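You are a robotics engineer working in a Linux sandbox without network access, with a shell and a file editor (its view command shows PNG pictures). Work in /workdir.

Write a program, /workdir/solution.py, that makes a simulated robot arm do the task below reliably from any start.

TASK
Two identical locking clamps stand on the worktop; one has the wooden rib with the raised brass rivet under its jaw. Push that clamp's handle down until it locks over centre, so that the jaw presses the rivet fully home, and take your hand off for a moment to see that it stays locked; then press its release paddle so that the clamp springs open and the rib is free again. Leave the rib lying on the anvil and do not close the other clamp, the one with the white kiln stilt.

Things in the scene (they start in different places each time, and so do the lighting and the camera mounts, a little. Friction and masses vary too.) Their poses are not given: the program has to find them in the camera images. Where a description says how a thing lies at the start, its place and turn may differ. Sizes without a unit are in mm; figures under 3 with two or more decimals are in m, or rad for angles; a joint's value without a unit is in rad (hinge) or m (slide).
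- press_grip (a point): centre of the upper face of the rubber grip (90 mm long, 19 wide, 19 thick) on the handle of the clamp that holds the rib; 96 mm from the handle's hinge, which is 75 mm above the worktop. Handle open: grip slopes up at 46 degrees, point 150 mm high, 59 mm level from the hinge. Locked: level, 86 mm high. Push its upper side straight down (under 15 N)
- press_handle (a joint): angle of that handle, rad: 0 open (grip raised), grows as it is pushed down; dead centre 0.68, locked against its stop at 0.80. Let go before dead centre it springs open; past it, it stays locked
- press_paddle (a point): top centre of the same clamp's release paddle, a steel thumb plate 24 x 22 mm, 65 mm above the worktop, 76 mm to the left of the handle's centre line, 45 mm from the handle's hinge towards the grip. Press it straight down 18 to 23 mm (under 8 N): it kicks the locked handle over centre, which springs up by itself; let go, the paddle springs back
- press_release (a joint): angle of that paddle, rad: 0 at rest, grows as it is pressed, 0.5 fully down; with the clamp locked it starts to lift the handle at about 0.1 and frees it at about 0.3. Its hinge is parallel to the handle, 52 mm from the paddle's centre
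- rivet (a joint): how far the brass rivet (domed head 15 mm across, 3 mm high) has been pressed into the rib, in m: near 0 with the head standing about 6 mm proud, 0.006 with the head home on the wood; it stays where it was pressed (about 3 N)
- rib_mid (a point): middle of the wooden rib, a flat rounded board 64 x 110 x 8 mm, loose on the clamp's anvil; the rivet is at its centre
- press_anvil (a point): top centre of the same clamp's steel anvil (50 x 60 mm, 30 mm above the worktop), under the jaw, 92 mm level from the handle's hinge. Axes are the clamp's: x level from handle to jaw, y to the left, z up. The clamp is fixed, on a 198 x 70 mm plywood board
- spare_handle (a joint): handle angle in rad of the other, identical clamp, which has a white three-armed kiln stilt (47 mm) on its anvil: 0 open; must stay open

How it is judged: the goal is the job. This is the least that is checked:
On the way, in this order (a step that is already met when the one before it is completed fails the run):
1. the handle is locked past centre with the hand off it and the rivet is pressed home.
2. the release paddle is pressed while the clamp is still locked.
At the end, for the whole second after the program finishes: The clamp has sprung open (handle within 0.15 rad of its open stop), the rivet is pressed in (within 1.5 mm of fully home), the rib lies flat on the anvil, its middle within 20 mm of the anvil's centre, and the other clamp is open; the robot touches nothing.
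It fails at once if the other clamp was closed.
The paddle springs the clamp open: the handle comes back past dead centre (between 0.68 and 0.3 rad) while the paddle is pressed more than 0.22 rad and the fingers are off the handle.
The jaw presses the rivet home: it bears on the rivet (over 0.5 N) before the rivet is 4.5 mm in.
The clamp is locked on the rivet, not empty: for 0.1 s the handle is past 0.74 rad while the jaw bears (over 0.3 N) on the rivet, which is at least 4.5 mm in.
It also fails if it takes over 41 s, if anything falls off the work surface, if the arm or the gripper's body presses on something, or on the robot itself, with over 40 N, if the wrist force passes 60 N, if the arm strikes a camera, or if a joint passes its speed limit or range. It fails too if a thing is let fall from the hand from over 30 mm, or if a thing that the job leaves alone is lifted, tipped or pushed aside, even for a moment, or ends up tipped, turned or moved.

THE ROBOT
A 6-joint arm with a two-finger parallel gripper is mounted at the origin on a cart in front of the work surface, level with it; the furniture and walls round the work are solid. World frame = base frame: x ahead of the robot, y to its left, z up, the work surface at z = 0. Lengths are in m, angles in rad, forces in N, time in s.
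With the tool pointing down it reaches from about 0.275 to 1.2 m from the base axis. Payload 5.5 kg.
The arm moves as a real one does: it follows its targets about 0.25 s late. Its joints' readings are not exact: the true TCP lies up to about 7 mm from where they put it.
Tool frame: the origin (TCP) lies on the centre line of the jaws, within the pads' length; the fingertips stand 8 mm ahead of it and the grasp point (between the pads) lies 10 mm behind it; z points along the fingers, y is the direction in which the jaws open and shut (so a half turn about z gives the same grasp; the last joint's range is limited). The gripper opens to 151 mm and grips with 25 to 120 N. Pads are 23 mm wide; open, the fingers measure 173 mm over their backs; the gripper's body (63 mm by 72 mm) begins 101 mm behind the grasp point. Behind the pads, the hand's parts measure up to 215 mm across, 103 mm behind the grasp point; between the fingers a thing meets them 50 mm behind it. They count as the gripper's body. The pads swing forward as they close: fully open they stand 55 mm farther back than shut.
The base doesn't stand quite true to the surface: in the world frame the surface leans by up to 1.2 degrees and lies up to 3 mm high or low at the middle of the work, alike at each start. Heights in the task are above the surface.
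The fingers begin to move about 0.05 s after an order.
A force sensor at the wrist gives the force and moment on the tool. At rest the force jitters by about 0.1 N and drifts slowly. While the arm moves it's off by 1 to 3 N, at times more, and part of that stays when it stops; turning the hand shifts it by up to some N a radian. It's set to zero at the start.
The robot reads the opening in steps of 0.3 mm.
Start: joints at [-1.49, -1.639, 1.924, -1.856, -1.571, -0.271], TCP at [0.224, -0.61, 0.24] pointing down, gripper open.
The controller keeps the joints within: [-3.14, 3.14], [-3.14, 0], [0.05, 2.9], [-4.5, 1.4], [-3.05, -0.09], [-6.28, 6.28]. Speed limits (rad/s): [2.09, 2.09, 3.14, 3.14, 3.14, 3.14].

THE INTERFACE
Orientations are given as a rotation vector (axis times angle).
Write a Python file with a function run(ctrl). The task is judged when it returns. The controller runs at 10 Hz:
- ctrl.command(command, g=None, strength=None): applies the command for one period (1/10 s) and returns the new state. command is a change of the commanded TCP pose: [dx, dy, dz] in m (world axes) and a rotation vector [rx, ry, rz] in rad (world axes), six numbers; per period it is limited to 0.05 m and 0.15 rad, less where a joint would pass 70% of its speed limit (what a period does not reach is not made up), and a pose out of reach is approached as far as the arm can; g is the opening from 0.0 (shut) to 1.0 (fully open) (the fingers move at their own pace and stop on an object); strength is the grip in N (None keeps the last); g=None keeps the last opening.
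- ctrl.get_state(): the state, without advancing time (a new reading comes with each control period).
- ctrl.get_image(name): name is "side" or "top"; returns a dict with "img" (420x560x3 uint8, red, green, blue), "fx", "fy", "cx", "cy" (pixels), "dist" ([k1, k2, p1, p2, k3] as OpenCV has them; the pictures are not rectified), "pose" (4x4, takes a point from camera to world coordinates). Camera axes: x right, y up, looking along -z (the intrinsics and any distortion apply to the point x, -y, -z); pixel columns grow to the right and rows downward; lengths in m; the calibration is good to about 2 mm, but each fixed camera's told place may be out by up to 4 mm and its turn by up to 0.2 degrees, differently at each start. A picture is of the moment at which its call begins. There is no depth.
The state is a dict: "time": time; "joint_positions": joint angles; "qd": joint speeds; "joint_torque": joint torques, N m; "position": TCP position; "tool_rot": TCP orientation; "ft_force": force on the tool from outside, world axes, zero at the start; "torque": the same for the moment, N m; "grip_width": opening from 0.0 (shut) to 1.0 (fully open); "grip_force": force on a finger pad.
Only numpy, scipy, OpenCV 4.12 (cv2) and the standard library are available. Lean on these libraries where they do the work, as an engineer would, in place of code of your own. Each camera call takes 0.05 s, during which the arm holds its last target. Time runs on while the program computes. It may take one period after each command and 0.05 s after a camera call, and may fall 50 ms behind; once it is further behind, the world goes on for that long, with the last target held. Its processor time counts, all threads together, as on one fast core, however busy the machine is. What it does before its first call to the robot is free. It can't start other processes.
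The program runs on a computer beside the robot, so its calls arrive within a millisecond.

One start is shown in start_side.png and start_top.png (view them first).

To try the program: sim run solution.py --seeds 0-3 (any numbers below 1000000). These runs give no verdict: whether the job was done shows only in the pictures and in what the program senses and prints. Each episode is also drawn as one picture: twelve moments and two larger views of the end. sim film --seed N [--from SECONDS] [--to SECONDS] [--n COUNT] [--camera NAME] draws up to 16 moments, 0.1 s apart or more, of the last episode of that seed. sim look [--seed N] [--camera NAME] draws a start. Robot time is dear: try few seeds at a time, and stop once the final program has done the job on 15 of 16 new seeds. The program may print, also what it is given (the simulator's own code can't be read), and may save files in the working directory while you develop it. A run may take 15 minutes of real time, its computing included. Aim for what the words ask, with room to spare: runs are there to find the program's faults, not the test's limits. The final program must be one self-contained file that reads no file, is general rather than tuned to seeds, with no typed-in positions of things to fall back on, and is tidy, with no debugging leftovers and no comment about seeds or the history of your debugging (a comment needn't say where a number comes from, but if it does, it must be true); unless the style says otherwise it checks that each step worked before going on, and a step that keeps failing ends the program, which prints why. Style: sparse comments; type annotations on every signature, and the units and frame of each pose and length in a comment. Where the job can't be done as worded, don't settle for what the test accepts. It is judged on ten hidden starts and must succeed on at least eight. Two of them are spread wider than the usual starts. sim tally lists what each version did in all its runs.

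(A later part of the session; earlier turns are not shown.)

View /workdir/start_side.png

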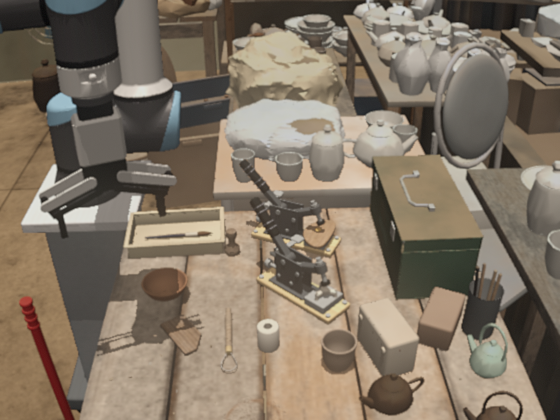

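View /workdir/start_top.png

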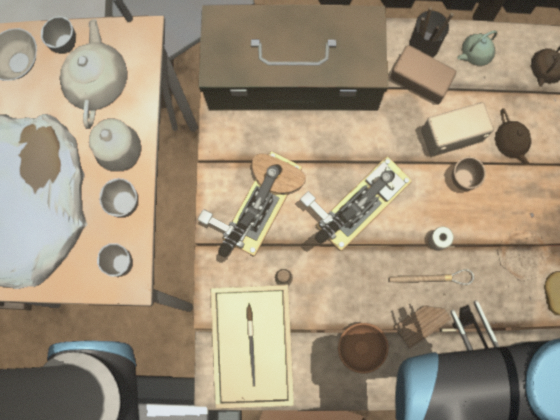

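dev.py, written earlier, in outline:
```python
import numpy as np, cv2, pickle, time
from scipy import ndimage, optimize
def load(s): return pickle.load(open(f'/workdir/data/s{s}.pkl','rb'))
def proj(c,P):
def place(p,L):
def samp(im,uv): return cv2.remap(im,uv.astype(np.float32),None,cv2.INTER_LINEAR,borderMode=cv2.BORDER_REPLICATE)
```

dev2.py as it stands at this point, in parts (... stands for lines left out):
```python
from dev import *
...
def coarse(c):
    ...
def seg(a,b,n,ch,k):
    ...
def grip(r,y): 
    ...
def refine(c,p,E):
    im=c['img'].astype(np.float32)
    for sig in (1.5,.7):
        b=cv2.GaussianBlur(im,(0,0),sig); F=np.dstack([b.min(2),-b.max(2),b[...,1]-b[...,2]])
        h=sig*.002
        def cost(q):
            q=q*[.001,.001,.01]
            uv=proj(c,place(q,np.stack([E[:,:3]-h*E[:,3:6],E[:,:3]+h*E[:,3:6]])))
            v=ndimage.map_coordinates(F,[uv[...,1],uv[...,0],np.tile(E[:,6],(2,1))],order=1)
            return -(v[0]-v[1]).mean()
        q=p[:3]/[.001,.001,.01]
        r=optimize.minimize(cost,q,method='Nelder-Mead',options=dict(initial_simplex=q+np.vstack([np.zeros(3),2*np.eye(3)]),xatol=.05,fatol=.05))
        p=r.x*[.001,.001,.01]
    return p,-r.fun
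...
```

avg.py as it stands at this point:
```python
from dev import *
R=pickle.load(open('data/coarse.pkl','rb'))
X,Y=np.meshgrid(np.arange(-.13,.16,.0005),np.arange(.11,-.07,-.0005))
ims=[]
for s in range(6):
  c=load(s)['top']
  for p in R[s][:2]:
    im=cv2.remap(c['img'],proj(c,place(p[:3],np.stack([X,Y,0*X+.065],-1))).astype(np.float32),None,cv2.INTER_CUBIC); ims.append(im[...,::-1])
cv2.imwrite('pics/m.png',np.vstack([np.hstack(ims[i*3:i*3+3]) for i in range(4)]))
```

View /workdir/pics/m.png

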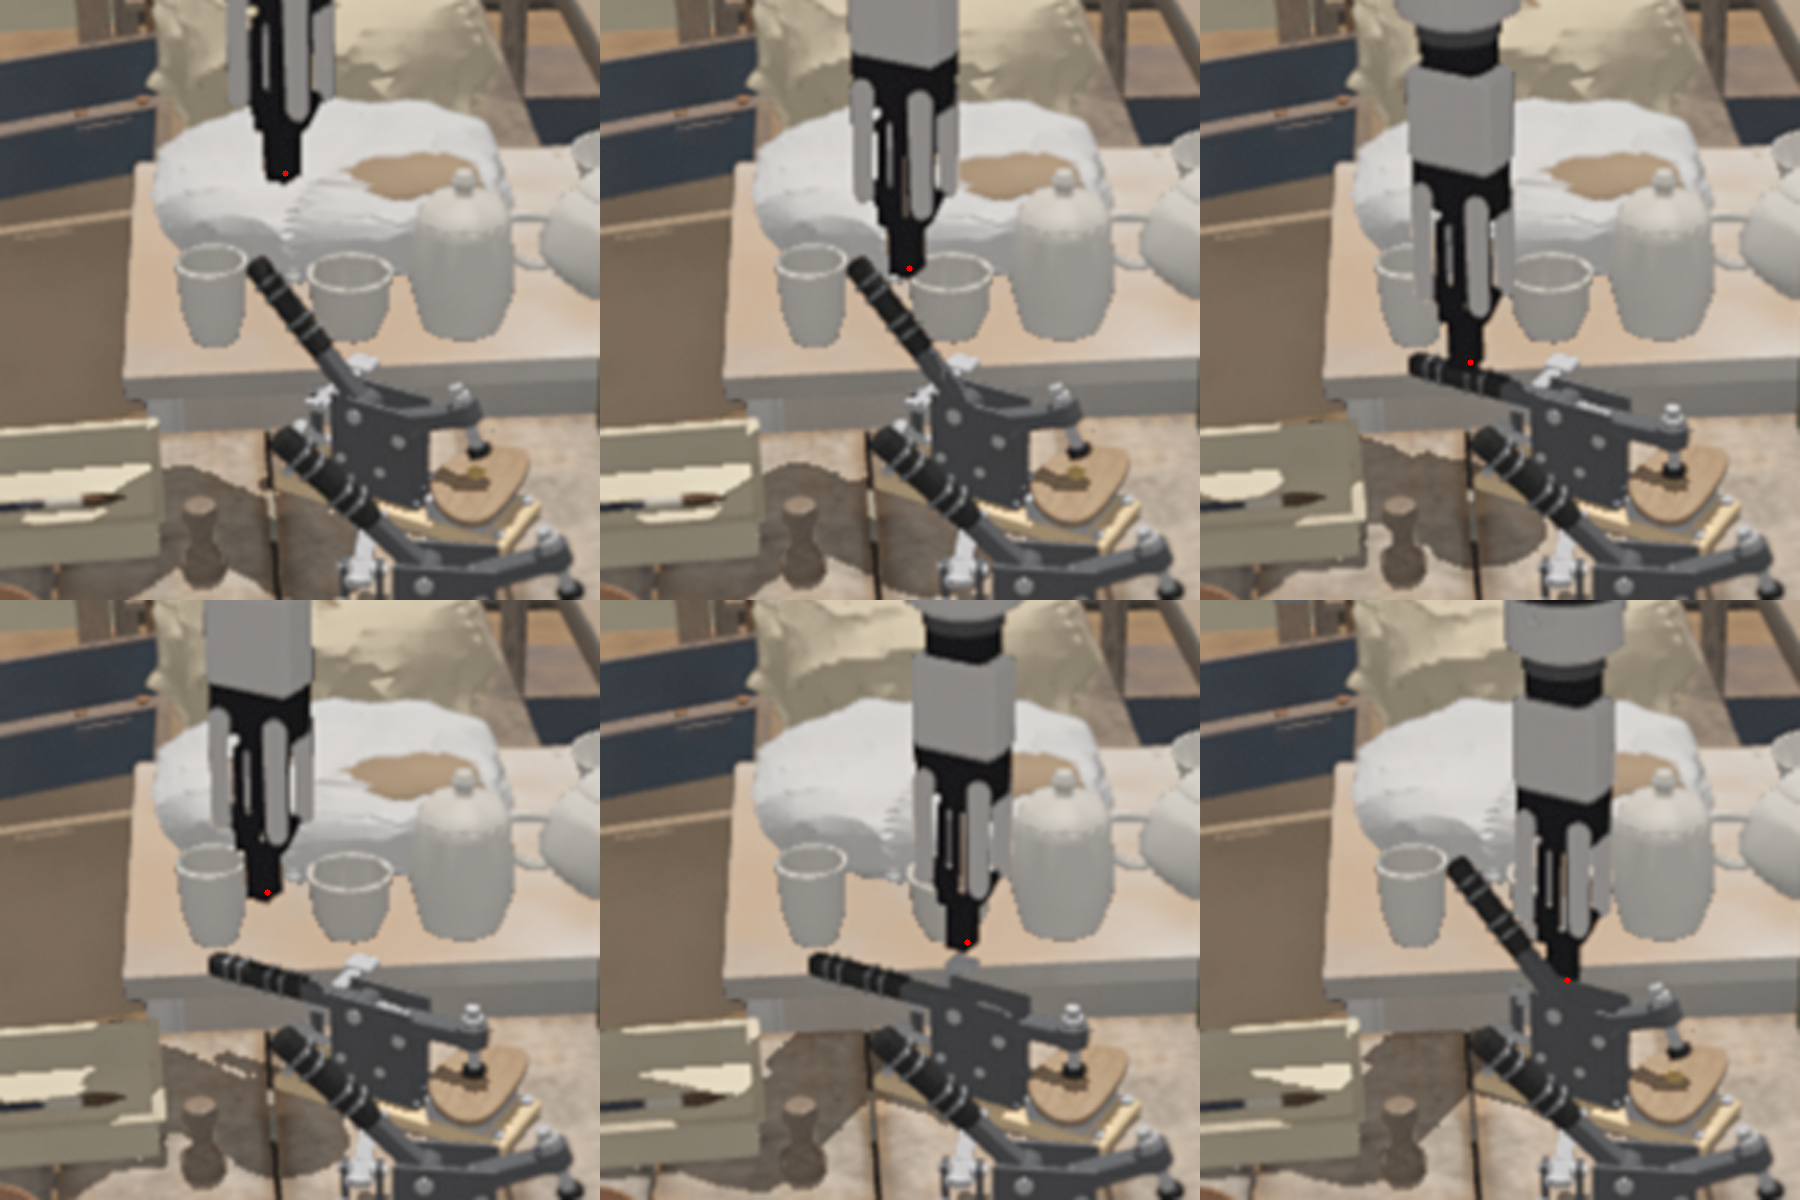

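```bash
cd /workdir; cat > solution.py <<'E'
"""Lock the toggle clamp on the rib's rivet, see that it holds, then release it by its paddle.

Lengths are in m, angles in rad, forces in N, times in s. Frames:
  world: the robot's base frame.
  clamp: origin on the worktop below the handle's hinge, x towards the jaw, y left, z up.
  hand:  the tool's axes, with the origin at the centre of the shut fingertips.
A clamp's pose is (x, y, yaw) of its frame in the world frame.
"""
from itertools import product
from typing import Any

import cv2
import numpy as np
from scipy import ndimage, optimize
from scipy.spatial.transform import Rotation

Array = np.ndarray

# Clamp geometry (m, clamp frame; rad).
HINGE_HEIGHT = 0.075
OPEN_SLOPE = 0.8
GRIP_RADIUS = 0.0095
GRIP_TOP = 0.011  # upper face above the handle's axis
PADDLE = np.array([-0.045, 0.076, 0.065])
ANVIL = np.array([0.092, 0.0, 0.030])
BOARD_TOP = 0.012

# Hand geometry (m, hand frame); boxes are (centre, half sizes), with the fingers shut.
TCP_TO_TIP = np.array([0.0, 0.0, 0.008])
TIP_HALF = np.array([0.0115, 0.008])
HAND_BOXES = np.array([[(0, 0, -0.02), (0.012, 0.011, 0.02)],
                       [(0, 0, -0.08), (0.024, 0.042, 0.04)],
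                       [(0, 0, -0.21), (0.036, 0.036, 0.09)]])

PERIOD = 0.1
UP = np.array([0.0, 0.0, 1.0])
CLEAR_HEIGHT = 0.24     # m, world: fingertips well above an open handle
PUSH_RADIUS = 0.104     # m from the hinge, along the handle
HEIGHT_DOUBT = 0.014    # m: arm and worktop height errors together
PADDLE_TRAVEL = 0.0195  # m
ROOM = 0.025            # m of clearance wanted round the hand
KNOCK_FORCE = 14.0      # N
STOP_RISE = 2.0         # N of sudden rise that marks a hard stop
ATTEMPTS = 2
LAST_RETRY = 29.0       # s
LAST_RETURN = 35.0      # s


class StepFailed(Exception):
    """A step did not work; the message says why."""


def to_world(pose: Array, points: Array) -> Array:
    """Points (m) from the clamp frame to the world frame."""
    return np.asarray(points) @ Rotation.from_euler("z", pose[2]).as_matrix().T + (*pose[:2], 0)


def on_handle(radius: float, slope: float, left: float = 0.0, above: float = 0.0) -> Array:
    """Point (m, clamp frame) given along, left of and above the axis of a handle at a slope (rad)."""
    c, s = np.cos(slope), np.sin(slope)
    return np.array([above * s - radius * c, left, HINGE_HEIGHT + radius * s + above * c])


class View:
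    """An undistorted picture and its projection from the world frame (m) to pixels."""

    def __init__(self, shot: dict[str, Any]) -> None:
        k = np.array([[shot["fx"], 0, shot["cx"]], [0, shot["fy"], shot["cy"]], [0, 0, 1]])
        self.rgb = cv2.undistort(shot["img"], k, np.asarray(shot["dist"])).astype(np.float32)
        self.matrix = k @ np.diag([1, -1, -1]) @ np.linalg.inv(shot["pose"])[:3]

    def pixels(self, points: Array) -> Array:
        """Pixels (column, row) of points (m, world)."""
        flat = cv2.perspectiveTransform(points.reshape(-1, 1, 3), self.matrix)
        return flat.reshape(*points.shape[:-1], 2)

    def points(self, pixels: Array, height: float) -> Array:
        """Where the rays of pixels meet the level plane at a height: (x, y) in m, world."""
        m = self.matrix
        plane = np.c_[m[:, :2], m[:, 2] * height + m[:, 3]]
        return cv2.perspectiveTransform(pixels.reshape(-1, 1, 2), np.linalg.inv(plane))[:, 0]

    def cues(self, blur: float) -> Array:
        """Whiteness, darkness and yellowness, in grey levels, blurred by some pixels."""
        rgb = cv2.GaussianBlur(self.rgb, (0, 0), blur)
        r, g, b = cv2.split(rgb)
        return cv2.merge([cv2.min(cv2.min(r, g), b), -cv2.max(cv2.max(r, g), b), g - b])


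WHITE, DARK, YELLOW = range(3)


def sample(image: Array, pixels: Array) -> Array:
    """The image's values at a 2-D array of pixels."""
    return cv2.remap(image, pixels.astype(np.float32), None, cv2.INTER_LINEAR,
                     borderMode=cv2.BORDER_REPLICATE)


def clamp_outline() -> tuple[Array, Array, Array]:
    """An open clamp's edges from above: points (m, clamp frame), outward normals, cue inside."""
    px, py, pz = PADDLE
    edges = [((px - 0.009, py + 0.011, pz), (px + 0.009, py + 0.011, pz), (0, 1, 0), WHITE),
             ((0.135, -0.02, BOARD_TOP), (0.135, 0.02, BOARD_TOP), (1, 0, 0), YELLOW),
             (on_handle(0.141, OPEN_SLOPE, -0.004), on_handle(0.141, OPEN_SLOPE, 0.004),
              (-1, 0, 0), DARK)]
    for s in (-1, 1):
        edges += [
            ((px + s * 0.012, py - 0.008, pz), (px + s * 0.012, py + 0.008, pz), (s, 0, 0), WHITE),
            ((px + s * 0.006, 0.036, 0.061), (px + s * 0.006, 0.060, 0.061), (s, 0, 0), WHITE),
            (on_handle(0.11, OPEN_SLOPE, s * 0.01), on_handle(0.135, OPEN_SLOPE, s * 0.01),
             (0, s, 0), DARK),
            ((0.055, s * 0.0095, 0.085), (0.075, s * 0.0095, 0.09), (0, s, 0), DARK),
            ((-0.02, s * 0.025, 0.015), (0.055, s * 0.025, 0.015), (0, s, 0), DARK),
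            ((-0.02, s * 0.035, BOARD_TOP), (0.06, s * 0.035, BOARD_TOP), (0, s, 0), YELLOW)]
    starts, ends, normals, cues = (np.array(column) for column in zip(*edges))
    count = 6
    points = np.linspace(starts, ends, count, axis=1).reshape(-1, 3)
    return points, normals.repeat(count, axis=0), cues.repeat(count)


def rough_poses(top: View, count: int) -> list[Array]:
    """Likely clamp poses (m, rad, world): a dark spine, lighter flanks and a white paddle."""
    # Probe points (m, clamp frame).
    spine = ([on_handle(r, OPEN_SLOPE) for r in np.linspace(0.04, 0.13, 6)]
             + [(x, y, 0.085) for x in (0, 0.02, 0.04) for y in (-0.012, 0.012)]
             + [(0.06, 0, 0.09), (0.07, 0, 0.09)])
    flank = np.array([(x, 0.045, 0) for x in np.linspace(-0.01, 0.11, 5)]
                     + [on_handle(0.125, OPEN_SLOPE, 0.027)])
    paddle = PADDLE + [(0.004, 0, 0), (-0.004, 0, 0), (0, -0.015, -0.004), (0, -0.03, -0.004)]
    beside = PADDLE + [*product((-0.022, 0.022), (-0.025, 0), [0]), (0, 0.024, 0)]
    white, dark, _ = cv2.split(top.cues(1.2))
    rows, columns = np.nonzero(dark[::3, ::3] > np.percentile(dark, 80))
    places = top.points(3.0 * np.c_[columns, rows], 0.085)
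    origins = np.c_[places, np.zeros(len(places))][:, None]

    def probe(cue: Array, points: Array, yaw: float) -> Array:
        return sample(cue, top.pixels(origins + to_world(np.array([0, 0, yaw]), points)))

    yaws = np.radians(np.arange(-180, 180, 6))
    scores = []
    for yaw in yaws:
        body, plate = probe(dark, spine, yaw), probe(white, paddle, yaw)
        body, plate = body.mean(1) - body.std(1) / 2, plate.mean(1) - plate.std(1) / 2
        contrasts = [body - probe(dark, flank, yaw).mean(1),
                     body - probe(dark, flank * (1, -1, 1), yaw).mean(1),
                     plate - probe(white, beside, yaw).mean(1)]
        scores.append(np.clip(contrasts, 0, None).prod(0))
    best_yaw, score = yaws[np.argmax(scores, 0)], np.max(scores, 0)
    poses = []
    for _ in range(count):
        i = score.argmax()
        poses.append(np.array([*places[i], best_yaw[i]]))
        score[np.linalg.norm(places - places[i], axis=1) < 0.03] = -1
    return poses


def fit_outline(top: View, poses: list[Array]) -> list[tuple[float, Array]]:
    """Refine poses (m, rad, world) on the edges; each comes with its mean edge contrast."""
    points, normals, cue_index = clamp_outline()
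    unit = np.array([0.001, 0.001, 0.01])

    def cost(x: Array, cues: Array, straddle: Array) -> float:
        values = sample(cues, top.pixels(to_world(x * unit, straddle)))
        inside, outside = values[:, np.arange(len(points)), cue_index]
        return float(np.mean(outside - inside))

    fits = [(0.0, pose) for pose in poses]
    for blur, reach in ((1.8, 0.004), (0.7, 0.002)):  # pixels, m
        args = (top.cues(blur), np.stack([points - reach * normals, points + reach * normals]))
        for i, (_, pose) in enumerate(fits):
            simplex = pose / unit + 3 * np.eye(4, 3)
            result = optimize.minimize(cost, simplex[-1], args, "Nelder-Mead", options={
                "initial_simplex": simplex, "xatol": 0.1, "fatol": 0.1})
            fits[i] = (-result.fun, result.x * unit)
    return sorted(fits, key=lambda fit: -fit[0])


def wood_over_anvil(top: View, pose: Array) -> float:
    """Brownness beside the jaw: near 0 for the bare steel, higher for the rib."""
    points = ANVIL + [*product((-0.012, 0, 0.012), (-0.025, -0.02, 0.02, 0.025), [0.004])]
    r, _, b = sample(top.rgb, top.pixels(to_world(pose, points))[None])[0].T
    return float(np.median((r - b) / (r + 1)))


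def find_clamps(top: View) -> tuple[Array, Array]:
    """Poses (m, rad, world) of the clamp with the rib and of the spare one."""
    fits = fit_outline(top, rough_poses(top, 8))
    others = [fit for fit in fits if np.linalg.norm(fit[1][:2] - fits[0][1][:2]) > 0.07]
    if not others or others[0][0] < 20:
        raise StepFailed("two clamps are not to be seen")
    spare, press = sorted((fits[0][1], others[0][1]), key=lambda p: wood_over_anvil(top, p))
    if wood_over_anvil(top, press) - wood_over_anvil(top, spare) < 0.1:
        raise StepFailed("cannot tell which clamp holds the rib")
    return press, spare


class HandleWatch:
    """Tells a handle's state in the side view, by comparison with a view of it open."""

    def __init__(self, side: View, pose: Array) -> None:
        self.pose = pose  # m, rad, world
        grey = side.rgb.mean(2)
        # The two cameras disagree by a few pixels: slide the strip across onto the black grip.
        across = self.strip(side, OPEN_SLOPE, np.array([1.0, 0.0]))
        shifts = np.arange(-6, 6.5, 0.5)
        profile = np.median(sample(grey, self.strip(side, OPEN_SLOPE, shifts)), axis=1)
        shift = shifts[ndimage.uniform_filter1d(profile, 11, mode="nearest").argmin()]
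        self.shift = shift * (across[0, 0] - across[1, 0])  # pixels
        self.pixels = self.strip(side, OPEN_SLOPE, np.arange(-3.0, 3.5)) + self.shift
        self.open_grip = sample(grey, self.pixels)

    def strip(self, side: View, slope: float, offsets: Array) -> Array:
        """Pixel lines along the grip at a slope (rad), at offsets (pixels) across it."""
        axis = [on_handle(r, slope) for r in np.linspace(0.07, 0.135, 30)]
        line = side.pixels(to_world(self.pose, axis))
        du, dv = (line[-1] - line[0]) / np.linalg.norm(line[-1] - line[0])
        return line + offsets[:, None, None] * (-dv, du)

    def is_open(self, side: View) -> bool:
        now = sample(side.rgb.mean(2), self.pixels)
        return bool(cv2.matchTemplate(now, self.open_grip, cv2.TM_CCOEFF_NORMED)[0, 0] > 0.7)

    def is_locked(self, side: View) -> bool:
        level = self.strip(side, 0.0, np.arange(-3.0, 3.5)) + self.shift
        darkest = np.median(sample(side.rgb.mean(2), level), axis=1).min()
        return bool(darkest < np.median(self.open_grip) + 20) and not self.is_open(side)


class Arm:
    """Moves the shut fingertips; tip (m) and rot are their commanded pose in the world frame."""

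    def __init__(self, ctrl: Any) -> None:
        self.ctrl = ctrl
        self.state = ctrl.get_state()
        self.tip, self.rot = self.measured()
        self.force_zero = np.zeros(3)

    def measured(self) -> tuple[Array, Rotation]:
        """The fingertips' pose (m, world) by the joints' readings."""
        rot = Rotation.from_rotvec(self.state["tool_rot"])
        return self.state["position"] + rot.apply(TCP_TO_TIP), rot

    def force(self) -> Array:
        """Force on the tool (N, world) since it last rested in the air."""
        return self.state["ft_force"] - self.force_zero

    def step(self, tip: Array, rot: Rotation) -> None:
        """Command a fingertip pose (m, world) for one period."""
        shift = tip - rot.apply(TCP_TO_TIP) - self.tip + self.rot.apply(TCP_TO_TIP)
        turn = (rot * self.rot.inv()).as_rotvec()
        self.state = self.ctrl.command(np.r_[shift, turn], g=0.0, strength=60)
        self.tip, self.rot = tip, rot

    def hold(self, seconds: float) -> None:
        for _ in range(round(seconds / PERIOD)):
            self.step(self.tip, self.rot)

    def follow(self, path: Array) -> None:
        """Pass through fingertip places (m, world), one a period; a hard contact is a failure."""
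        for tip in path:
            self.step(tip, self.rot)
            self.guard()

    def guard(self) -> None:
        if np.linalg.norm(self.force()) > KNOCK_FORCE:
            self.step(self.measured()[0] + 0.003 * UP, self.rot)
            raise StepFailed("the hand met an obstacle")

    def move(self, tip: Array, rot: Rotation, speed: float, guarded: bool = True) -> None:
        """Move straight to a fingertip pose (m, world) at a mean speed (m/s)."""
        tip0, rot0 = self.tip, self.rot
        turn = (rot * rot0.inv()).as_rotvec()
        seconds = max(np.linalg.norm(tip - tip0) / speed, np.linalg.norm(turn) / 0.7, 0.4)
        for phase in np.linspace(0, np.pi, int(np.ceil(seconds / PERIOD)) + 1)[1:]:
            share = (1 - np.cos(phase)) / 2
            self.step(tip0 + share * (tip - tip0), Rotation.from_rotvec(share * turn) * rot0)
            if guarded:
                self.guard()

    def settle(self) -> None:
        """Wait in the air until the target is reached, then zero the force."""
        for _ in range(15):
            self.hold(PERIOD)
            if np.linalg.norm(self.measured()[0] - self.tip) < 0.001:
                self.force_zero = np.array(self.state["ft_force"])
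                return
        raise StepFailed("the arm did not reach its target")

    def rise(self) -> None:
        self.move(np.array([*self.tip[:2], max(self.tip[2], CLEAR_HEIGHT)]), self.rot, 0.15, False)

    def creep(self, floor: float, speed: float) -> float | None:
        """Sink at a speed (m/s) to a height (m, world); gives the height of a stop, if met."""
        forces = [self.force()[2]]
        while self.tip[2] > floor:
            self.follow([self.tip - speed * PERIOD * UP])
            if self.force()[2] > np.median(forces[-6:]) + STOP_RISE:
                height = self.measured()[0][2]
                self.step(np.array([*self.tip[:2], height + 0.002]), self.rot)
                return height
            forces.append(self.force()[2])
        return None


def clamp_solids(pose: Array) -> Array:
    """Centres (m, world) of grip-thick balls that cover a clamp's upper parts in any state."""
    handle = [on_handle(r, slope) for r in np.linspace(0, 0.141, 15)
              for slope in np.linspace(0, OPEN_SLOPE, 7)]
    body = [*product(np.linspace(-0.02, 0.1, 9), (-0.01, 0.01), (0.06, 0.1))]
    return to_world(pose, handle + body)


def clearance(rot: Rotation, path: Array, solids: Array) -> float:
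    """Least gap (m) between the hand along a fingertip path and the solids (both m, world)."""
    local = rot.inv().apply((solids[None] - path[:, None]).reshape(-1, 3))
    outside = np.abs(local[:, None] - HAND_BOXES[:, 0]) - HAND_BOXES[:, 1]
    return float(np.linalg.norm(outside.clip(0), axis=2).min()) - GRIP_RADIUS


def choose_attitude(arm: Arm, pose: Array, path: Array, solids: Array) -> Rotation:
    """Hand attitude (world): jaws along the handle, leaning no more than clearance demands."""
    upright = min((Rotation.from_euler("xz", [np.pi, pose[2] + s * np.pi / 2]) for s in (-1, 1)),
                  key=lambda rot: (rot * arm.rot.inv()).magnitude())
    heading = Rotation.from_euler("z", pose[2])

    def leaning(lean: tuple[float, float]) -> Rotation:
        return Rotation.from_rotvec(heading.apply([*lean, 0])) * upright

    def merit(lean: tuple[float, float]) -> float:
        return min(clearance(leaning(lean), path, solids), ROOM) - 0.02 * np.hypot(*lean)

    leans = product(np.linspace(-0.14, 0.14, 5), np.linspace(0, 0.36, 4))  # rad, about clamp x, y
    return leaning(max(leans, key=merit))


def corner_drop(rot: Rotation) -> float:
    """How far (m) the fingertips' lowest corner lies below their centre."""
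    return float(np.abs(rot.as_matrix()[2, :2]) @ TIP_HALF)


def push_handle(arm: Arm, press: Array, spare: Array) -> float:
    """Push the handle to its stop; gives the worktop's height (m, world) as the arm felt it."""
    # The fingertips' rear edge rides one spot of the grip (m, clamp frame) round the hinge.
    slopes = np.arange(OPEN_SLOPE, np.arcsin(HEIGHT_DOUBT / PUSH_RADIUS), -0.03)
    path = to_world(press, [on_handle(PUSH_RADIUS, s, above=GRIP_TOP) + (TIP_HALF[1], 0, 0)
                            for s in slopes])
    rot = choose_attitude(arm, press, path[::5], clamp_solids(spare))
    drop = corner_drop(rot)
    path += drop * UP
    arm.move(np.array([*path[0, :2], CLEAR_HEIGHT]), rot, 0.22)
    arm.hold(0.2)
    arm.move(path[0] + 0.03 * UP, rot, 0.1)
    arm.settle()
    arm.follow(np.linspace(arm.tip, path[0], 10)[1:])
    arm.follow(path[1:])
    locked_top = HINGE_HEIGHT + GRIP_TOP + drop
    arm.follow([np.array([*arm.tip[:2], locked_top + HEIGHT_DOUBT])] * 3)
    stop = arm.creep(locked_top - HEIGHT_DOUBT, 0.003)
    if stop is None:
        raise StepFailed("the handle's stop was not felt")
    return stop - locked_top


def press_paddle(arm: Arm, press: Array, spare: Array, worktop: float, travel: float) -> None:
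    """Press the paddle down by a travel (m); worktop is its felt height (m, world)."""
    top = to_world(press, PADDLE) + worktop * UP
    path = np.linspace(top - travel * UP, top + 0.12 * UP, 8)
    rot = choose_attitude(arm, press, path, np.vstack([clamp_solids(press), clamp_solids(spare)]))
    top += corner_drop(rot) * UP
    arm.move(np.array([*top[:2], CLEAR_HEIGHT]), rot, 0.12)
    arm.hold(0.2)
    arm.move(top + 0.012 * UP, rot, 0.12)
    arm.settle()
    arm.follow(np.linspace(arm.tip, top - 0.015 * UP, 20)[1:])
    arm.hold(0.3)
    arm.creep(top[2] - travel, 0.002)
    arm.hold(0.5)


def look(arm: Arm, camera: str) -> View:
    return View(arm.ctrl.get_image(camera))


def lock(arm: Arm, press: Array, spare: Array, watch: HandleWatch) -> float:
    """Lock the clamp and see it hold, hand off; gives the worktop's felt height (m, world)."""
    for _ in range(ATTEMPTS):
        worktop = push_handle(arm, press, spare)
        arm.rise()
        arm.hold(0.8)
        if watch.is_locked(look(arm, "side")):
            return worktop
        if arm.state["time"] > LAST_RETRY:
            break
    raise StepFailed("the clamp does not stay locked")


def release(arm: Arm, press: Array, spare: Array, watch: HandleWatch, worktop: float) -> None:
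    """Press the paddle, 3 mm deeper on a retry, and see the handle spring open."""
    for attempt in range(ATTEMPTS):
        press_paddle(arm, press, spare, worktop, PADDLE_TRAVEL + 0.003 * attempt)
        arm.rise()
        arm.hold(0.4)
        if watch.is_open(look(arm, "side")):
            return
        if arm.state["time"] > LAST_RETRY:
            break
    raise StepFailed("the paddle does not spring the clamp open")


def do_job(arm: Arm) -> None:
    home_tip, home_rot = arm.tip, arm.rot  # m, world
    top, side = look(arm, "top"), look(arm, "side")
    arm.hold(PERIOD)
    press, spare = find_clamps(top)
    watch, spare_watch = HandleWatch(side, press), HandleWatch(side, spare)
    arm.settle()

    worktop = lock(arm, press, spare, watch)
    print("locked, and it holds with the hand off")
    release(arm, press, spare, watch, worktop)
    print("released: the handle is open")
    if arm.state["time"] > LAST_RETURN:
        raise StepFailed("no time is left to inspect the rib and the spare clamp")

    arm.move(home_tip, home_rot, 0.22)
    arm.settle()
    if wood_over_anvil(look(arm, "top"), press) < wood_over_anvil(top, press) - 0.1:
        raise StepFailed("the rib no longer covers the anvil")
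    if not spare_watch.is_open(look(arm, "side")):
        raise StepFailed("the spare clamp is not as it was")
    print("done: the rib is on the anvil and the spare clamp is open")


def run(ctrl: Any) -> None:
    arm = Arm(ctrl)
    try:
        do_job(arm)
    except StepFailed as reason:
        print(f"stopped: {reason}")
        arm.rise()
        arm.hold(0.5)
E
cat > t1.py <<'E'
from solution import *
import pickle,time
from dev import load
old=pickle.load(open('data/coarse.pkl','rb'))
for s in range(16):
    d=load(s); t=time.process_time(); top=View(d['top']); f=fit_outline(top,rough_poses(top,8)); t=time.process_time()-t
    p,q=find_clamps(top); side=View(d['side']); w=[HandleWatch(side,x) for x in (p,q)]
    print(s,round(t,2),[round(x[0]) for x in f],p.round(3),round(wood_over_anvil(top,p),2),round(wood_over_anvil(top,q),2),min(np.abs(o-p).max() for o in old[s]).round(4),[x.shift.round(1) for x in w])
E
python3 t1.py
mkdir -p looks; time (for s in $(seq 100 179); do f=$(sim look --seed $s --camera top | awk '{print $2}'); mv $f looks/$s.png; done)
```

```text
0 0.28 [56, 46, 22, 15, 13, 12, 12, 9] [ 0.536 -0.229 -0.594] 0.35 0.0 0.0005 [array([-1.2,  0.9]), array([-1.7,  1.8])]
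1 0.27 [45, 44, 22, 19, 18, 17, 13, 9] [ 0.521 -0.325  0.02 ] 0.39 0.04 0.071 [array([-0.3,  0.4]), array([ 0.3, -0.4])]
2 0.28 [65, 47, 11, 11, 11, 11, 10, 9] [ 0.476 -0.222 -0.541] 0.36 0.03 0.0006 [array([-0.8,  0.6]), array([-1.9,  0.7])]
3 0.3 [62, 56, 16, 14, 11, 10, 10, 10] [ 0.469 -0.338 -0.219] 0.35 0.0 0.0026 [array([-0.7,  0.7]), array([ 0., -0.])]
4 0.28 [57, 56, 17, 15, 14, 14, 9, 9] [ 0.553 -0.282 -0.553] 0.36 -0.0 0.0008 [array([ 0., -0.]), array([-1. ,  1.1])]
5 0.28 [53, 49, 24, 18, 14, 14, 12, 12] [ 0.515 -0.426 -0.417] 0.39 0.02 0.0807 [array([-0.7,  0.7]), array([-0.4,  0.3])]
6 0.27 [44, 41, 19, 18, 15, 14, 13, 13] [ 0.53  -0.298 -0.36 ] 0.34 -0.01 0.0046 [array([ 0.7, -0.7]), array([ 0.4, -0.2])]
7 0.28 [58, 57, 12, 11, 11, 11, 10, 10] [ 0.458 -0.432 -0.45 ] 0.36 0.01 0.0022 [array([-2.3,  1.9]), array([-1.5,  1.3])]
8 0.31 [63, 56, 17, 16, 13, 11, 10, 9] [ 0.489 -0.241 -0.09 ] 0.41 -0.01 0.0003 [array([-0.3,  0.4]), array([-1.3,  1.5])]
9 0.28 [58, 54, 21, 18, 15, 13, 13, 12] [ 0.446 -0.487 -0.094] 0.37 -0.0 0.0019 [array([-4. ,  4.5]), array([-2. ,  2.3])]
10 0.27 [49, 39, 13, 13, 11, 11, 10, 8] [ 0.555 -0.246 -0.498] 0.36 -0.01 0.003 [array([-0.4,  0.3]), array([-0.8,  0.7])]
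11 0.27 [63, 57, 16, 15, 15, 11, 9, 8] [ 0.468 -0.306 -0.585] 0.36 0.0 0.0035 [array([ 1.6, -1.2]), array([ 1.2, -0.9])]
12 0.28 [65, 64, 23, 19, 16, 16, 10, 10] [ 0.442 -0.407 -0.485] 0.35 -0.01 0.0012 [array([-3.9,  3.2]), array([-2. ,  1.5])]
13 0.27 [57, 46, 12, 11, 11, 10, 8, 7] [ 0.496 -0.323 -0.569] 0.34 -0.0 0.0028 [array([-1.6,  1.2]), array([-2.3,  2. ])]
14 0.27 [60, 57, 21, 15, 14, 13, 10, 9] [ 0.504 -0.352 -0.032] 0.37 0.0 0.0038 [array([-1.7,  1.8]), array([-1.1,  1.1])]
15 0.27 [52, 45, 22, 17, 15, 15, 13, 9] [ 0.567 -0.23  -0.569] 0.35 -0.01 0.0019 [array([-0.8,  0.6]), array([-1.3,  1.6])]

real	2m37.469s
user	0m1.892s
sys	0m0.536s
```

```bash
cd /workdir; cat > t2.py <<'E'
from solution import *
from dev import load
pts,_,_=clamp_outline()
def draw(v,poses,size=(200,130),k=3,P=pts):
    c=v.pixels(np.array([to_world(p,[0.02,0.01,.07]) for p in poses])).mean(0); o=(c-np.array(size)/2).astype(int)
    im=cv2.resize(v.rgb[o[1]:o[1]+size[1],o[0]:o[0]+size[0],::-1].astype(np.uint8),None,fx=k,fy=k,interpolation=cv2.INTER_CUBIC)
    for p,col in zip(poses,((0,0,255),(255,0,0))):
        for u in v.pixels(to_world(p,P)): cv2.circle(im,tuple(np.round((u-o+.5)*k-.5).astype(int)),1,col,-1)
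    return im
if __name__=='__main__':
  rows=[]
  for ss in ((1,5,9),(12,7,11)):
    a=[];b=[]
    for s in ss:
        d=load(s); top=View(d['top']); ps=find_clamps(top); a.append(draw(top,ps,(230,140))[:,:690]); b.append(draw(View(d['side']),ps,(230,170),P=np.vstack([pts,[on_handle(r,.8) for r in np.linspace(0,.141,12)]])))
    rows+=[np.hstack(a),np.hstack(b)]
  cv2.imwrite('pics/m.png',np.vstack(rows))
E
python3 t2.py
cat > t3.py <<'E'
from solution import *
from dev import load
import pickle
c=dict(load(0)['top']); P=np.array([load(s)['top']['pose'] for s in range(16)])
T=np.eye(4); T[:3,:3]=Rotation.from_matrix(P[:,:3,:3]).mean().as_matrix(); T[:3,3]=P[:,:3,3].mean(0); c['pose']=T
class A: rot=Rotation.from_rotvec([2.576,-1.798,0])
out=[]
for s in range(100,180):
    c['img']=cv2.imread(f'looks/{s}.png')[...,::-1].copy(); top=View(c); r=rough_poses(top,8); f=fit_outline(top,r)
    p,q=find_clamps(top)
    t=to_world(p,PADDLE); path=np.linspace(t-.02*UP,t+.12*UP,8); so=np.vstack([clamp_solids(p),clamp_solids(q)])
    rot=choose_attitude(A,p,path,so); up=Rotation.from_euler("xz",[np.pi,p[2]+np.pi/2])
    hp=to_world(p,[on_handle(.104,a,above=.011)+(.008,0,0) for a in np.linspace(0,.8,6)])
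    row=[s,f[0][0],f[1][0],f[2][0],*p[:2]*1e3,np.degrees(p[2]),*q[:2]*1e3,np.degrees(q[2]),100*wood_over_anvil(top,p),100*wood_over_anvil(top,q),clearance(up,path,so)*1e3,clearance(rot,path,so)*1e3,np.degrees(np.arccos(min(1,-rot.as_matrix()[2,2]))),clearance(up,hp,clamp_solids(q))*1e3]
    out.append(row)
np.set_printoptions(suppress=True,linewidth=200,threshold=100000); o=np.array(out).round().astype(int); print(o); print(o.min(0),o.max(0),sep='\n')
E
python3 t3.py
```

View /workdir/pics/m.png

```text
Traceback (most recent call last):
  File "/workdir/t3.py", line 10, in <module>
    p,q=find_clamps(top)
        ~~~~~~~~~~~^^^^^
  File "/workdir/solution.py", line 190, in find_clamps
    raise StepFailed("two clamps are not to be seen")
solution.StepFailed: two clamps are not to be seen
```

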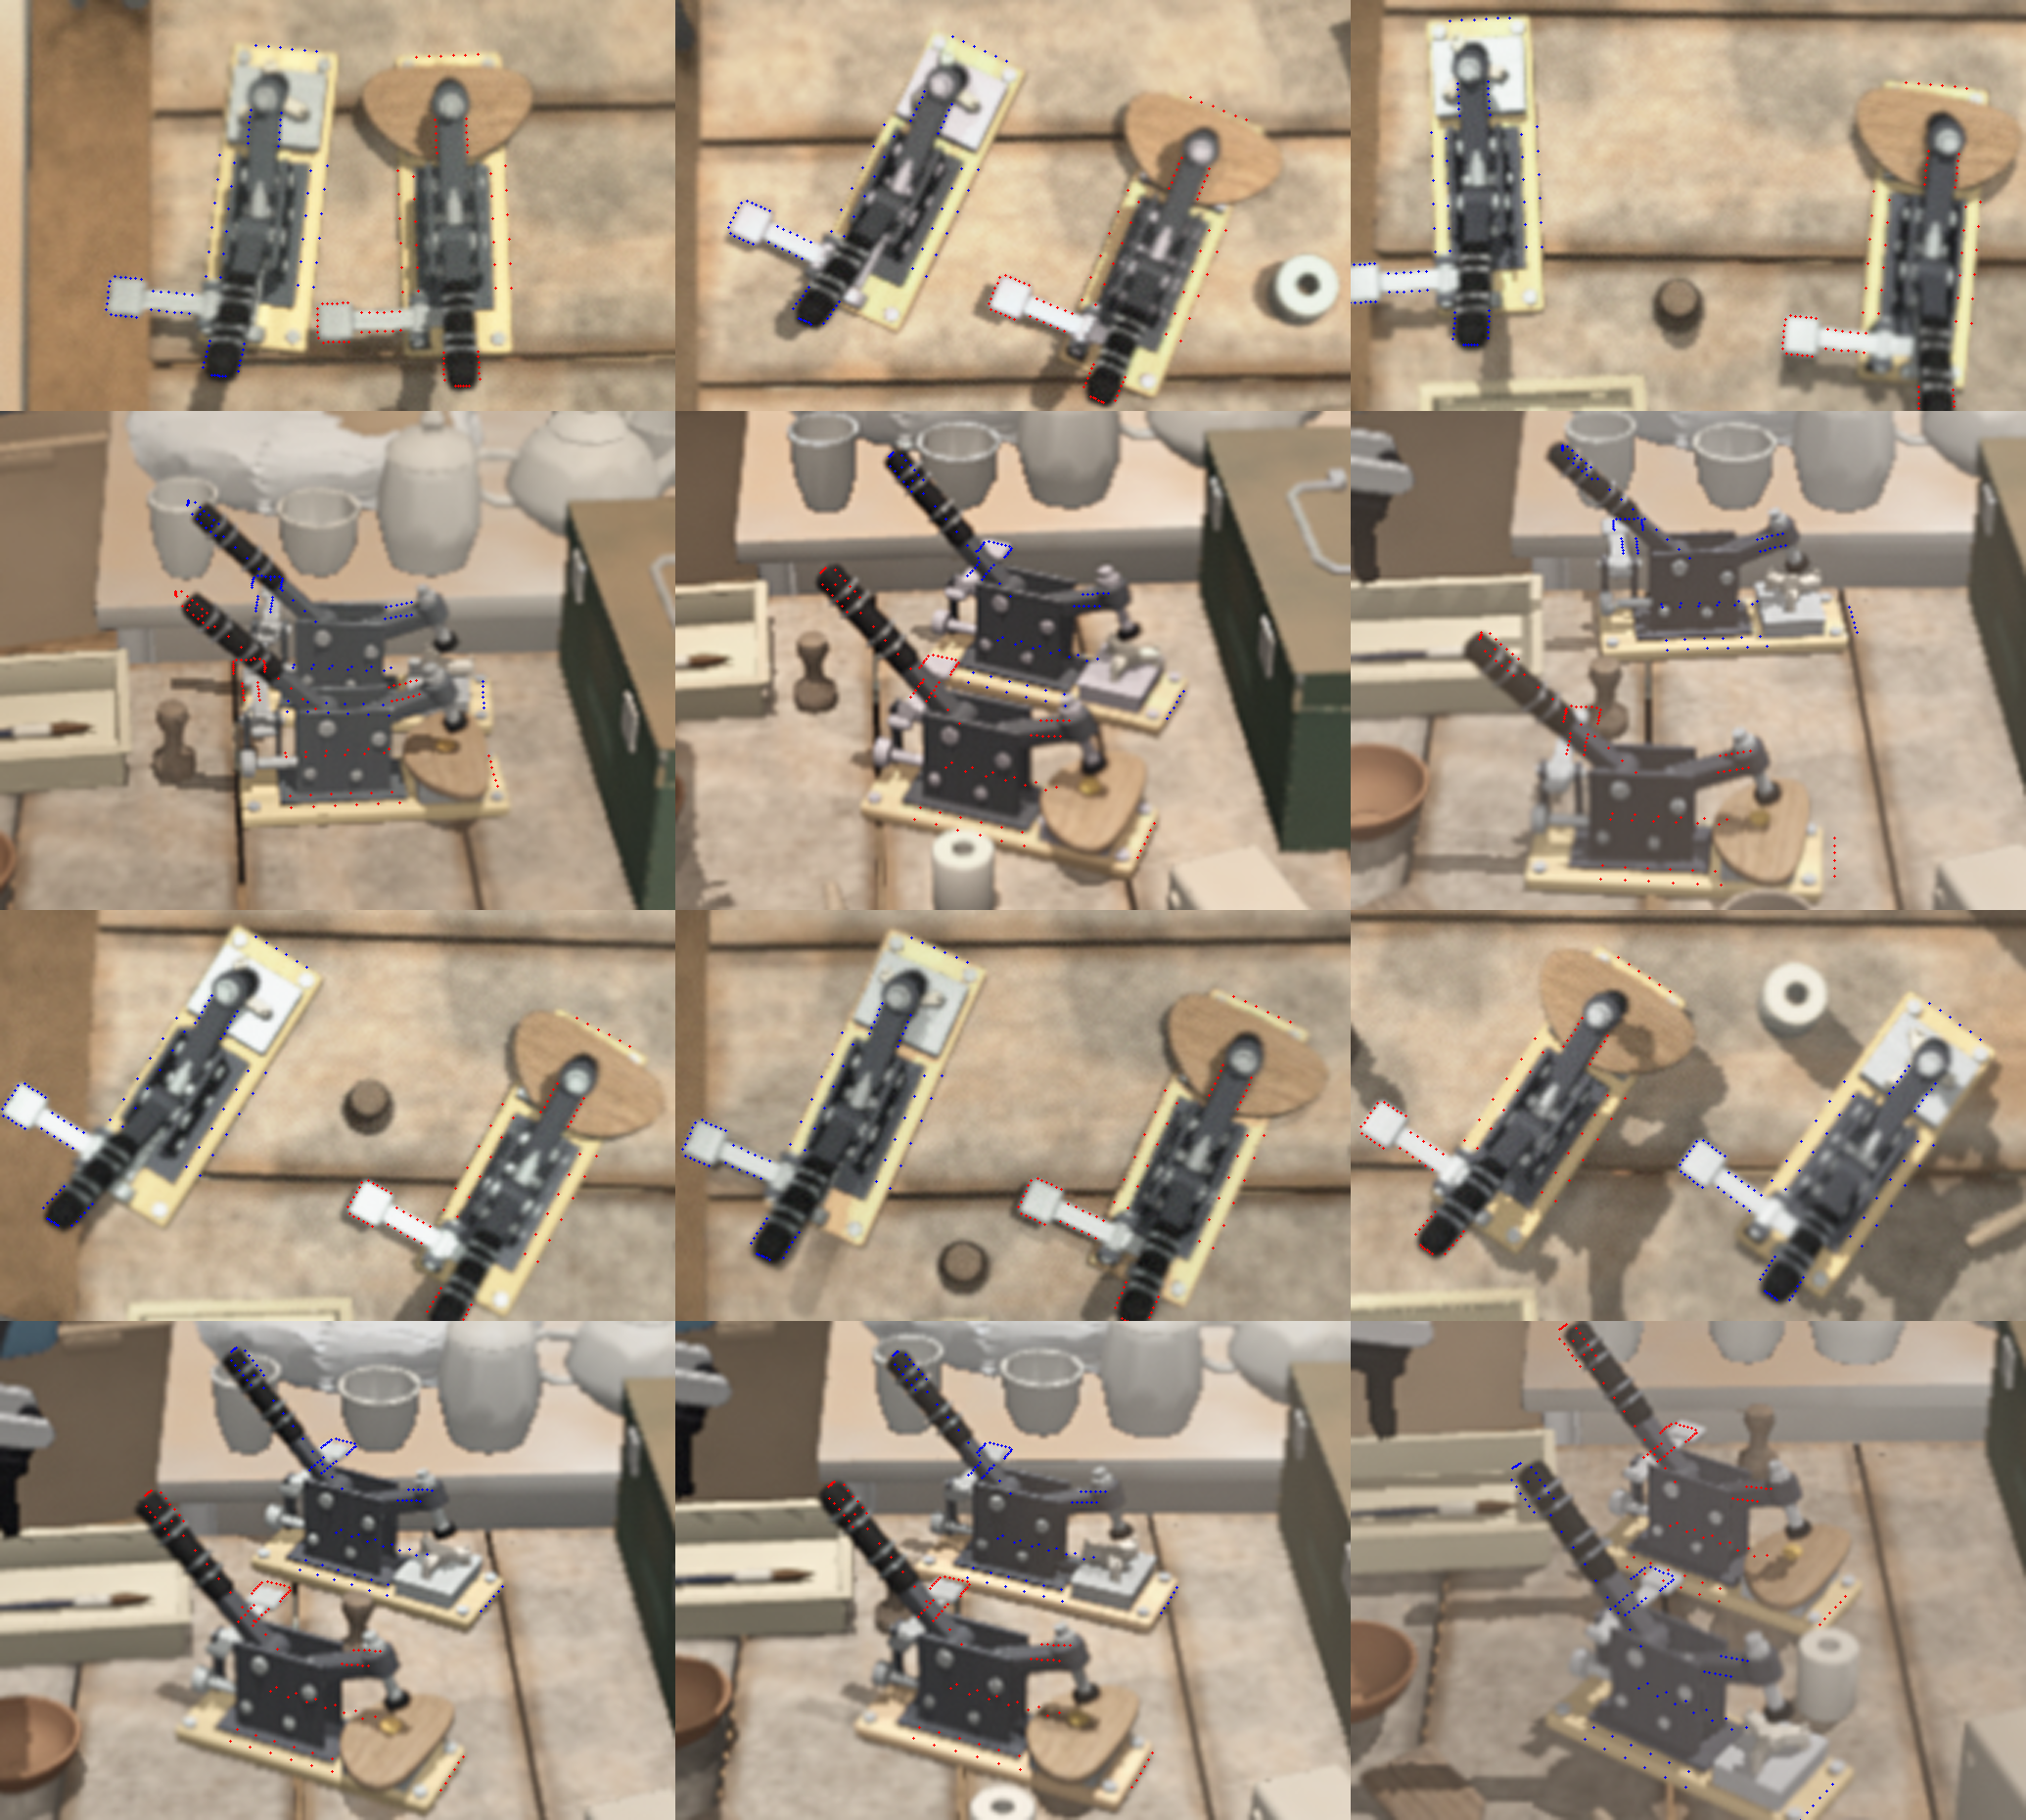

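```bash
cd /workdir; python3 - <<'E'
s=open('t3.py').read()
s=s.replace("    p,q=find_clamps(top)\n","    try: p,q=find_clamps(top)\n    except StepFailed as e: print(s,e,[(round(a),b.round(3)) for a,b in f],np.round(r,3)); cv2.imwrite('pics/m.png',cv2.resize(c['img'][80:350,150:500,::-1],None,fx=3,fy=3)); continue\n")
open('t3.py','w').write(s)
E
python3 t3.py
```

View /workdir/pics/m.png

```text
135 two clamps are not to be seen [(47, array([ 0.533, -0.233,  0.013])), (18, array([ 0.444, -0.52 , -0.552])), (16, array([ 0.246, -0.685, -1.325])), (16, array([ 0.728, -0.385,  1.21 ])), (14, array([ 1.780e-01, -2.000e-03,  3.128e+00])), (11, array([ 0.146, -0.021,  2.866])), (11, array([ 0.241, -0.643,  1.82 ])), (10, array([ 0.741, -0.251,  1.358]))] [[ 0.534 -0.233  0.   ]
 [ 0.175 -0.019  3.037]
 [ 0.438 -0.508 -0.524]
 [ 0.145 -0.02   2.827]
 [ 0.235 -0.686 -1.361]
 [ 0.241 -0.639  1.78 ]
 [ 0.731 -0.367  1.257]
 [ 0.738 -0.283  1.257]]
177 two clamps are not to be seen [(47, array([ 0.453, -0.361, -0.259])), (20, array([ 0.213, -0.029,  1.142])), (16, array([ 0.711, -0.371,  1.234])), (12, array([ 0.177, -0.069, -1.66 ])), (12, array([ 0.728, -0.434,  1.513])), (11, array([ 0.17 , -0.015, -1.2  ])), (10, array([ 0.712, -0.319,  1.23 ])), (8, array([ 0.219, -0.624,  1.692]))] [[ 0.216 -0.023  1.152]
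 [ 0.17  -0.024 -1.152]
 [ 0.461 -0.358 -0.209]
 [ 0.184 -0.087 -1.466]
 [ 0.731 -0.434  1.466]
 [ 0.225 -0.627  1.676]
 [ 0.714 -0.356  1.257]
 [ 0.715 -0.317  1.257]]
[[ 100   47   41   13  520 -289  -33  439 -428  -27   37    6   31   31    0  129]
 [ 101   53   52   20  508 -386  -13  551 -217  -20   37    0   31   31    0  140]
 [ 102   43   41   17  483 -530  -23  532 -283  -18   33   -1   31   31    0  194]
 [ 103   60   57   17  488 -238  -26  443 -479  -11   35    1   31   31    0  220]
 [ 104   44   43   22  536 -265  -31  527 -454  -28   34   -1   31   31    0  139]
 [ 105   52   51   18  561 -264  -14  437 -399    3   35    0   31   31    0  106]
 [ 106   54   49   22  535 -381  -18  502 -199  -30   35   -2   24   24    0  112]
 [ 107   51   47   16  509 -263   -7  516 -472  -12   36   -2   31   31    0  156]
 [ 108   62   56   15  494 -255  -24  458 -418  -24   35   -1   31   31    0  120]
 [ 109   66   58   15  507 -287  -17  392 -475  -37   35   -2   31   31    0  139]
 [ 110   51   50   18  468 -383  -18  541 -210   -7   37    0   31   31    0  127]
 [ 111   47   44   21  539 -283  -10  436 -445    0   38    5   31   31    0  131]
 [ 112   45   44   23  517 -271  -34  502 -439  -25   37    3   31   31    0  128]
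 [ 113   49   45   16  510 -305  -13  452 -443  -39   35   -1   31   31    0   56]
 [ 114   53   49   23  442 -451  -18  551 -264  -54   38    0   31   31    0  193]
 [ 115   55   53   19  478 -403   -5  505 -237  -22   35   -2   31   31    0  140]
 [ 116   49   49   15  503 -232   -1  503 -448    1   37    4   31   31    0  177]
 [ 117   34   24   19  524 -214  -23  126  -26  174   35    1   31   31    0  165]
 [ 118   53   42   12  522 -331  -28  518 -184  -16   36   -1    6   14   11   77]
 [ 119   62   59   20  461 -320    0  533 -198    1   34   -1   -2   15   11   86]
 [ 120   57   47   17  454 -420  -29  532 -215  -46   36   -2   31   31    0  175]
 [ 121   46   39   14  534 -256  -12  456 -423  -28   33    0   31   31    0  111]
 [ 122   46   43   18  546 -302  -25  471 -444  -58   35    2   31   31    0   55]
 [ 123   48   43   18  533 -401  -29  549 -232  -29   37    2   31   31    0  114]
 [ 124   57   51   51  405 -487   -7  495 -263  -21   37    2   31   31    0  216]
 [ 125   54   51   21  469 -536  -18  511 -326  -20   39    3   31   31    0  172]
 [ 126   51   50   15  536 -192    3  480 -344   13   36    1   31   31    0  105]
 [ 127   45   45   11  564 -308   -1  422 -442  -23   34   -3   31   31    0   91]
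 [ 128   51   49   19  516 -351  -29  576 -232  -34   35   -2   14   17    4   98]
 [ 129   49   48   18  457 -445   -2  503 -213  -40   37   -1   31   31    0  202]
 [ 130   53   47   18  557 -359  -17  520 -212    5   35   -3    5   14   11   64]
 [ 131   55   43   17  565 -337  -10  568 -190   -2   38    0   22   26    8   91]
 [ 132   34   28   22  542 -419   -2  559 -184    2   37    1   31   31    0  186]
 [ 133   56   50   23  492 -270  -12  440 -509  -19   36    2   31   31    0  191]
 [ 134   62   42   28  441 -500   -6  478 -269    5   39    4   31   31    0  172]
 [ 136   49   43   20  526 -273  -23  467 -409  -27   36    0   31   31    0  101]
 [ 137   60   57   17  564 -203  -11  442 -532  -42   37    2   31   31    0  244]
 [ 138   53   42   11  455 -222    0  481 -373  -39   34   -1   31   31    0   36]
 [ 139   53   48   14  485 -274  -34  417 -549  -24   35   -1   31   31    0  246]
 [ 140   40   33   23  566 -222  -27  438 -450  -45   33   -4   31   31    0  185]
 [ 141   53   51   15  433 -367  -29  484 -199  -39   39    6   31   31    0  131]
 [ 142   57   56   19  471 -323  -30  535 -205  -29   38    1   13   18    4   92]
 [ 143   54   51   13  479 -242  -10  505 -476  -26   36    1   31   31    0  154]
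 [ 144   50   42   17  513 -215  -13  501 -468  -16   37    1   31   31    0  201]
 [ 145   55   47   22  545 -203  -28  443 -499  -42   36    0   31   31    0  242]
 [ 146   39   29   19  514 -285  -22  476 -468  -25   35   -1   31   31    0  137]
 [ 147   57   51   21  471 -295  -12  553 -179   -7   38    1   -1   15   11   83]
 [ 148   46   45   20  451 -426    0  550 -303  -16   35   -1   30   30    0  119]
 [ 149   53   51   16  513 -282   -9  406 -415   -3   36    0   31   31    0  104]
 [ 150   61   51   19  552 -282  -23  456 -420  -35   36   -1   31   31    0  103]
 [ 151   45   43   17  515 -443  -10  508 -288    9   33   -2   21   26    8   79]
 [ 152   60   50   17  482 -426  -16  524 -258  -27   38    0   31   31    0  139]
 [ 153   55   51   19  476 -359  -26  464 -200    8   36    2   10   23   22   53]
 [ 154   51   51   50  521 -210  -28  419 -453  -20   35    0   31   31    0  231]
 [ 155   59   49   17  506 -182  -12  506 -439  -21   37   -3   31   31    0  194]
 [ 156   54   43   16  457 -465  -32  513 -279   -7   38    2   31   31    0  102]
 [ 157   60   52   16  477 -406  -27  506 -164   -2   32   -5   31   31    0  150]
 [ 158   42   37   19  502 -406  -14  544 -293  -15   34    0    1    8    8   82]
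 [ 159   56   47   19  446 -488  -24  498 -271  -17   39    6   31   31    0  165]
 [ 160   64   55   11  491 -193   -2  457 -487    6   34    0   31   31    0  254]
 [ 161   55   49   14  448 -351  -17  512 -216  -28   35   -3   31   31    0  123]
 [ 162   42   42   19  438 -500   -5  505 -256   -5   36   -1   31   31    0  206]
 [ 163   51   46   14  541 -215   -4  485 -425  -14   34   -2   31   31    0  156]
 [ 164   52   38   16  531 -291  -30  454 -420  -32   37    0   31   31    0  105]
 [ 165   50   46   13  492 -492  -21  496 -203  -15   34    0   31   31    0  227]
 [ 166   49   41   20  471 -401  -26  529 -201  -27   36    2   31   31    0  163]
 [ 167   57   52   18  521 -233  -30  498 -385   -9   37    1   31   31    0  139]
 [ 168   58   50   14  502 -234   -6  462 -487  -30   36    0   31   31    0  169]
 [ 169   56   45   21  504 -195  -10  564 -342   -5   39    1   31   31    0  111]
 [ 170   64   56   23  501 -342   -3  575 -185   -1   35   -2   31   31    0  119]
 [ 171   46   40   17  512 -233  -24  550 -451  -29   35    1   31   31    0  144]
 [ 172   53   43   19  499 -419  -23  532 -230  -35   37   -1   31   31    0  144]
 [ 173   49   46   21  424 -423  -26  541 -233   -7   35    3   31   31    0  144]
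 [ 174   48   43   14  456 -443  -19  528 -247  -17   36    4   31   31    0  163]
 [ 175   57   45   15  498 -436  -32  476 -236  -42   35   -3   21   24    8  103]
 [ 176   49   46   17  527 -297   -1  491 -497  -48   38    4   31   31    0   69]
 [ 178   54   53   18  467 -446   -6  559 -256   10   35   -1   31   31    0  128]
 [ 179   45   41   15  566 -239  -29  458 -445   -5   38    5   31   31    0  197]]
[ 100   34   24   11  405 -536  -34  126 -549  -58   32   -5   -2    8    0   36]
[ 179   66   59   51  566 -182    3  576  -26  174   39    6   31   31   22  254]
```

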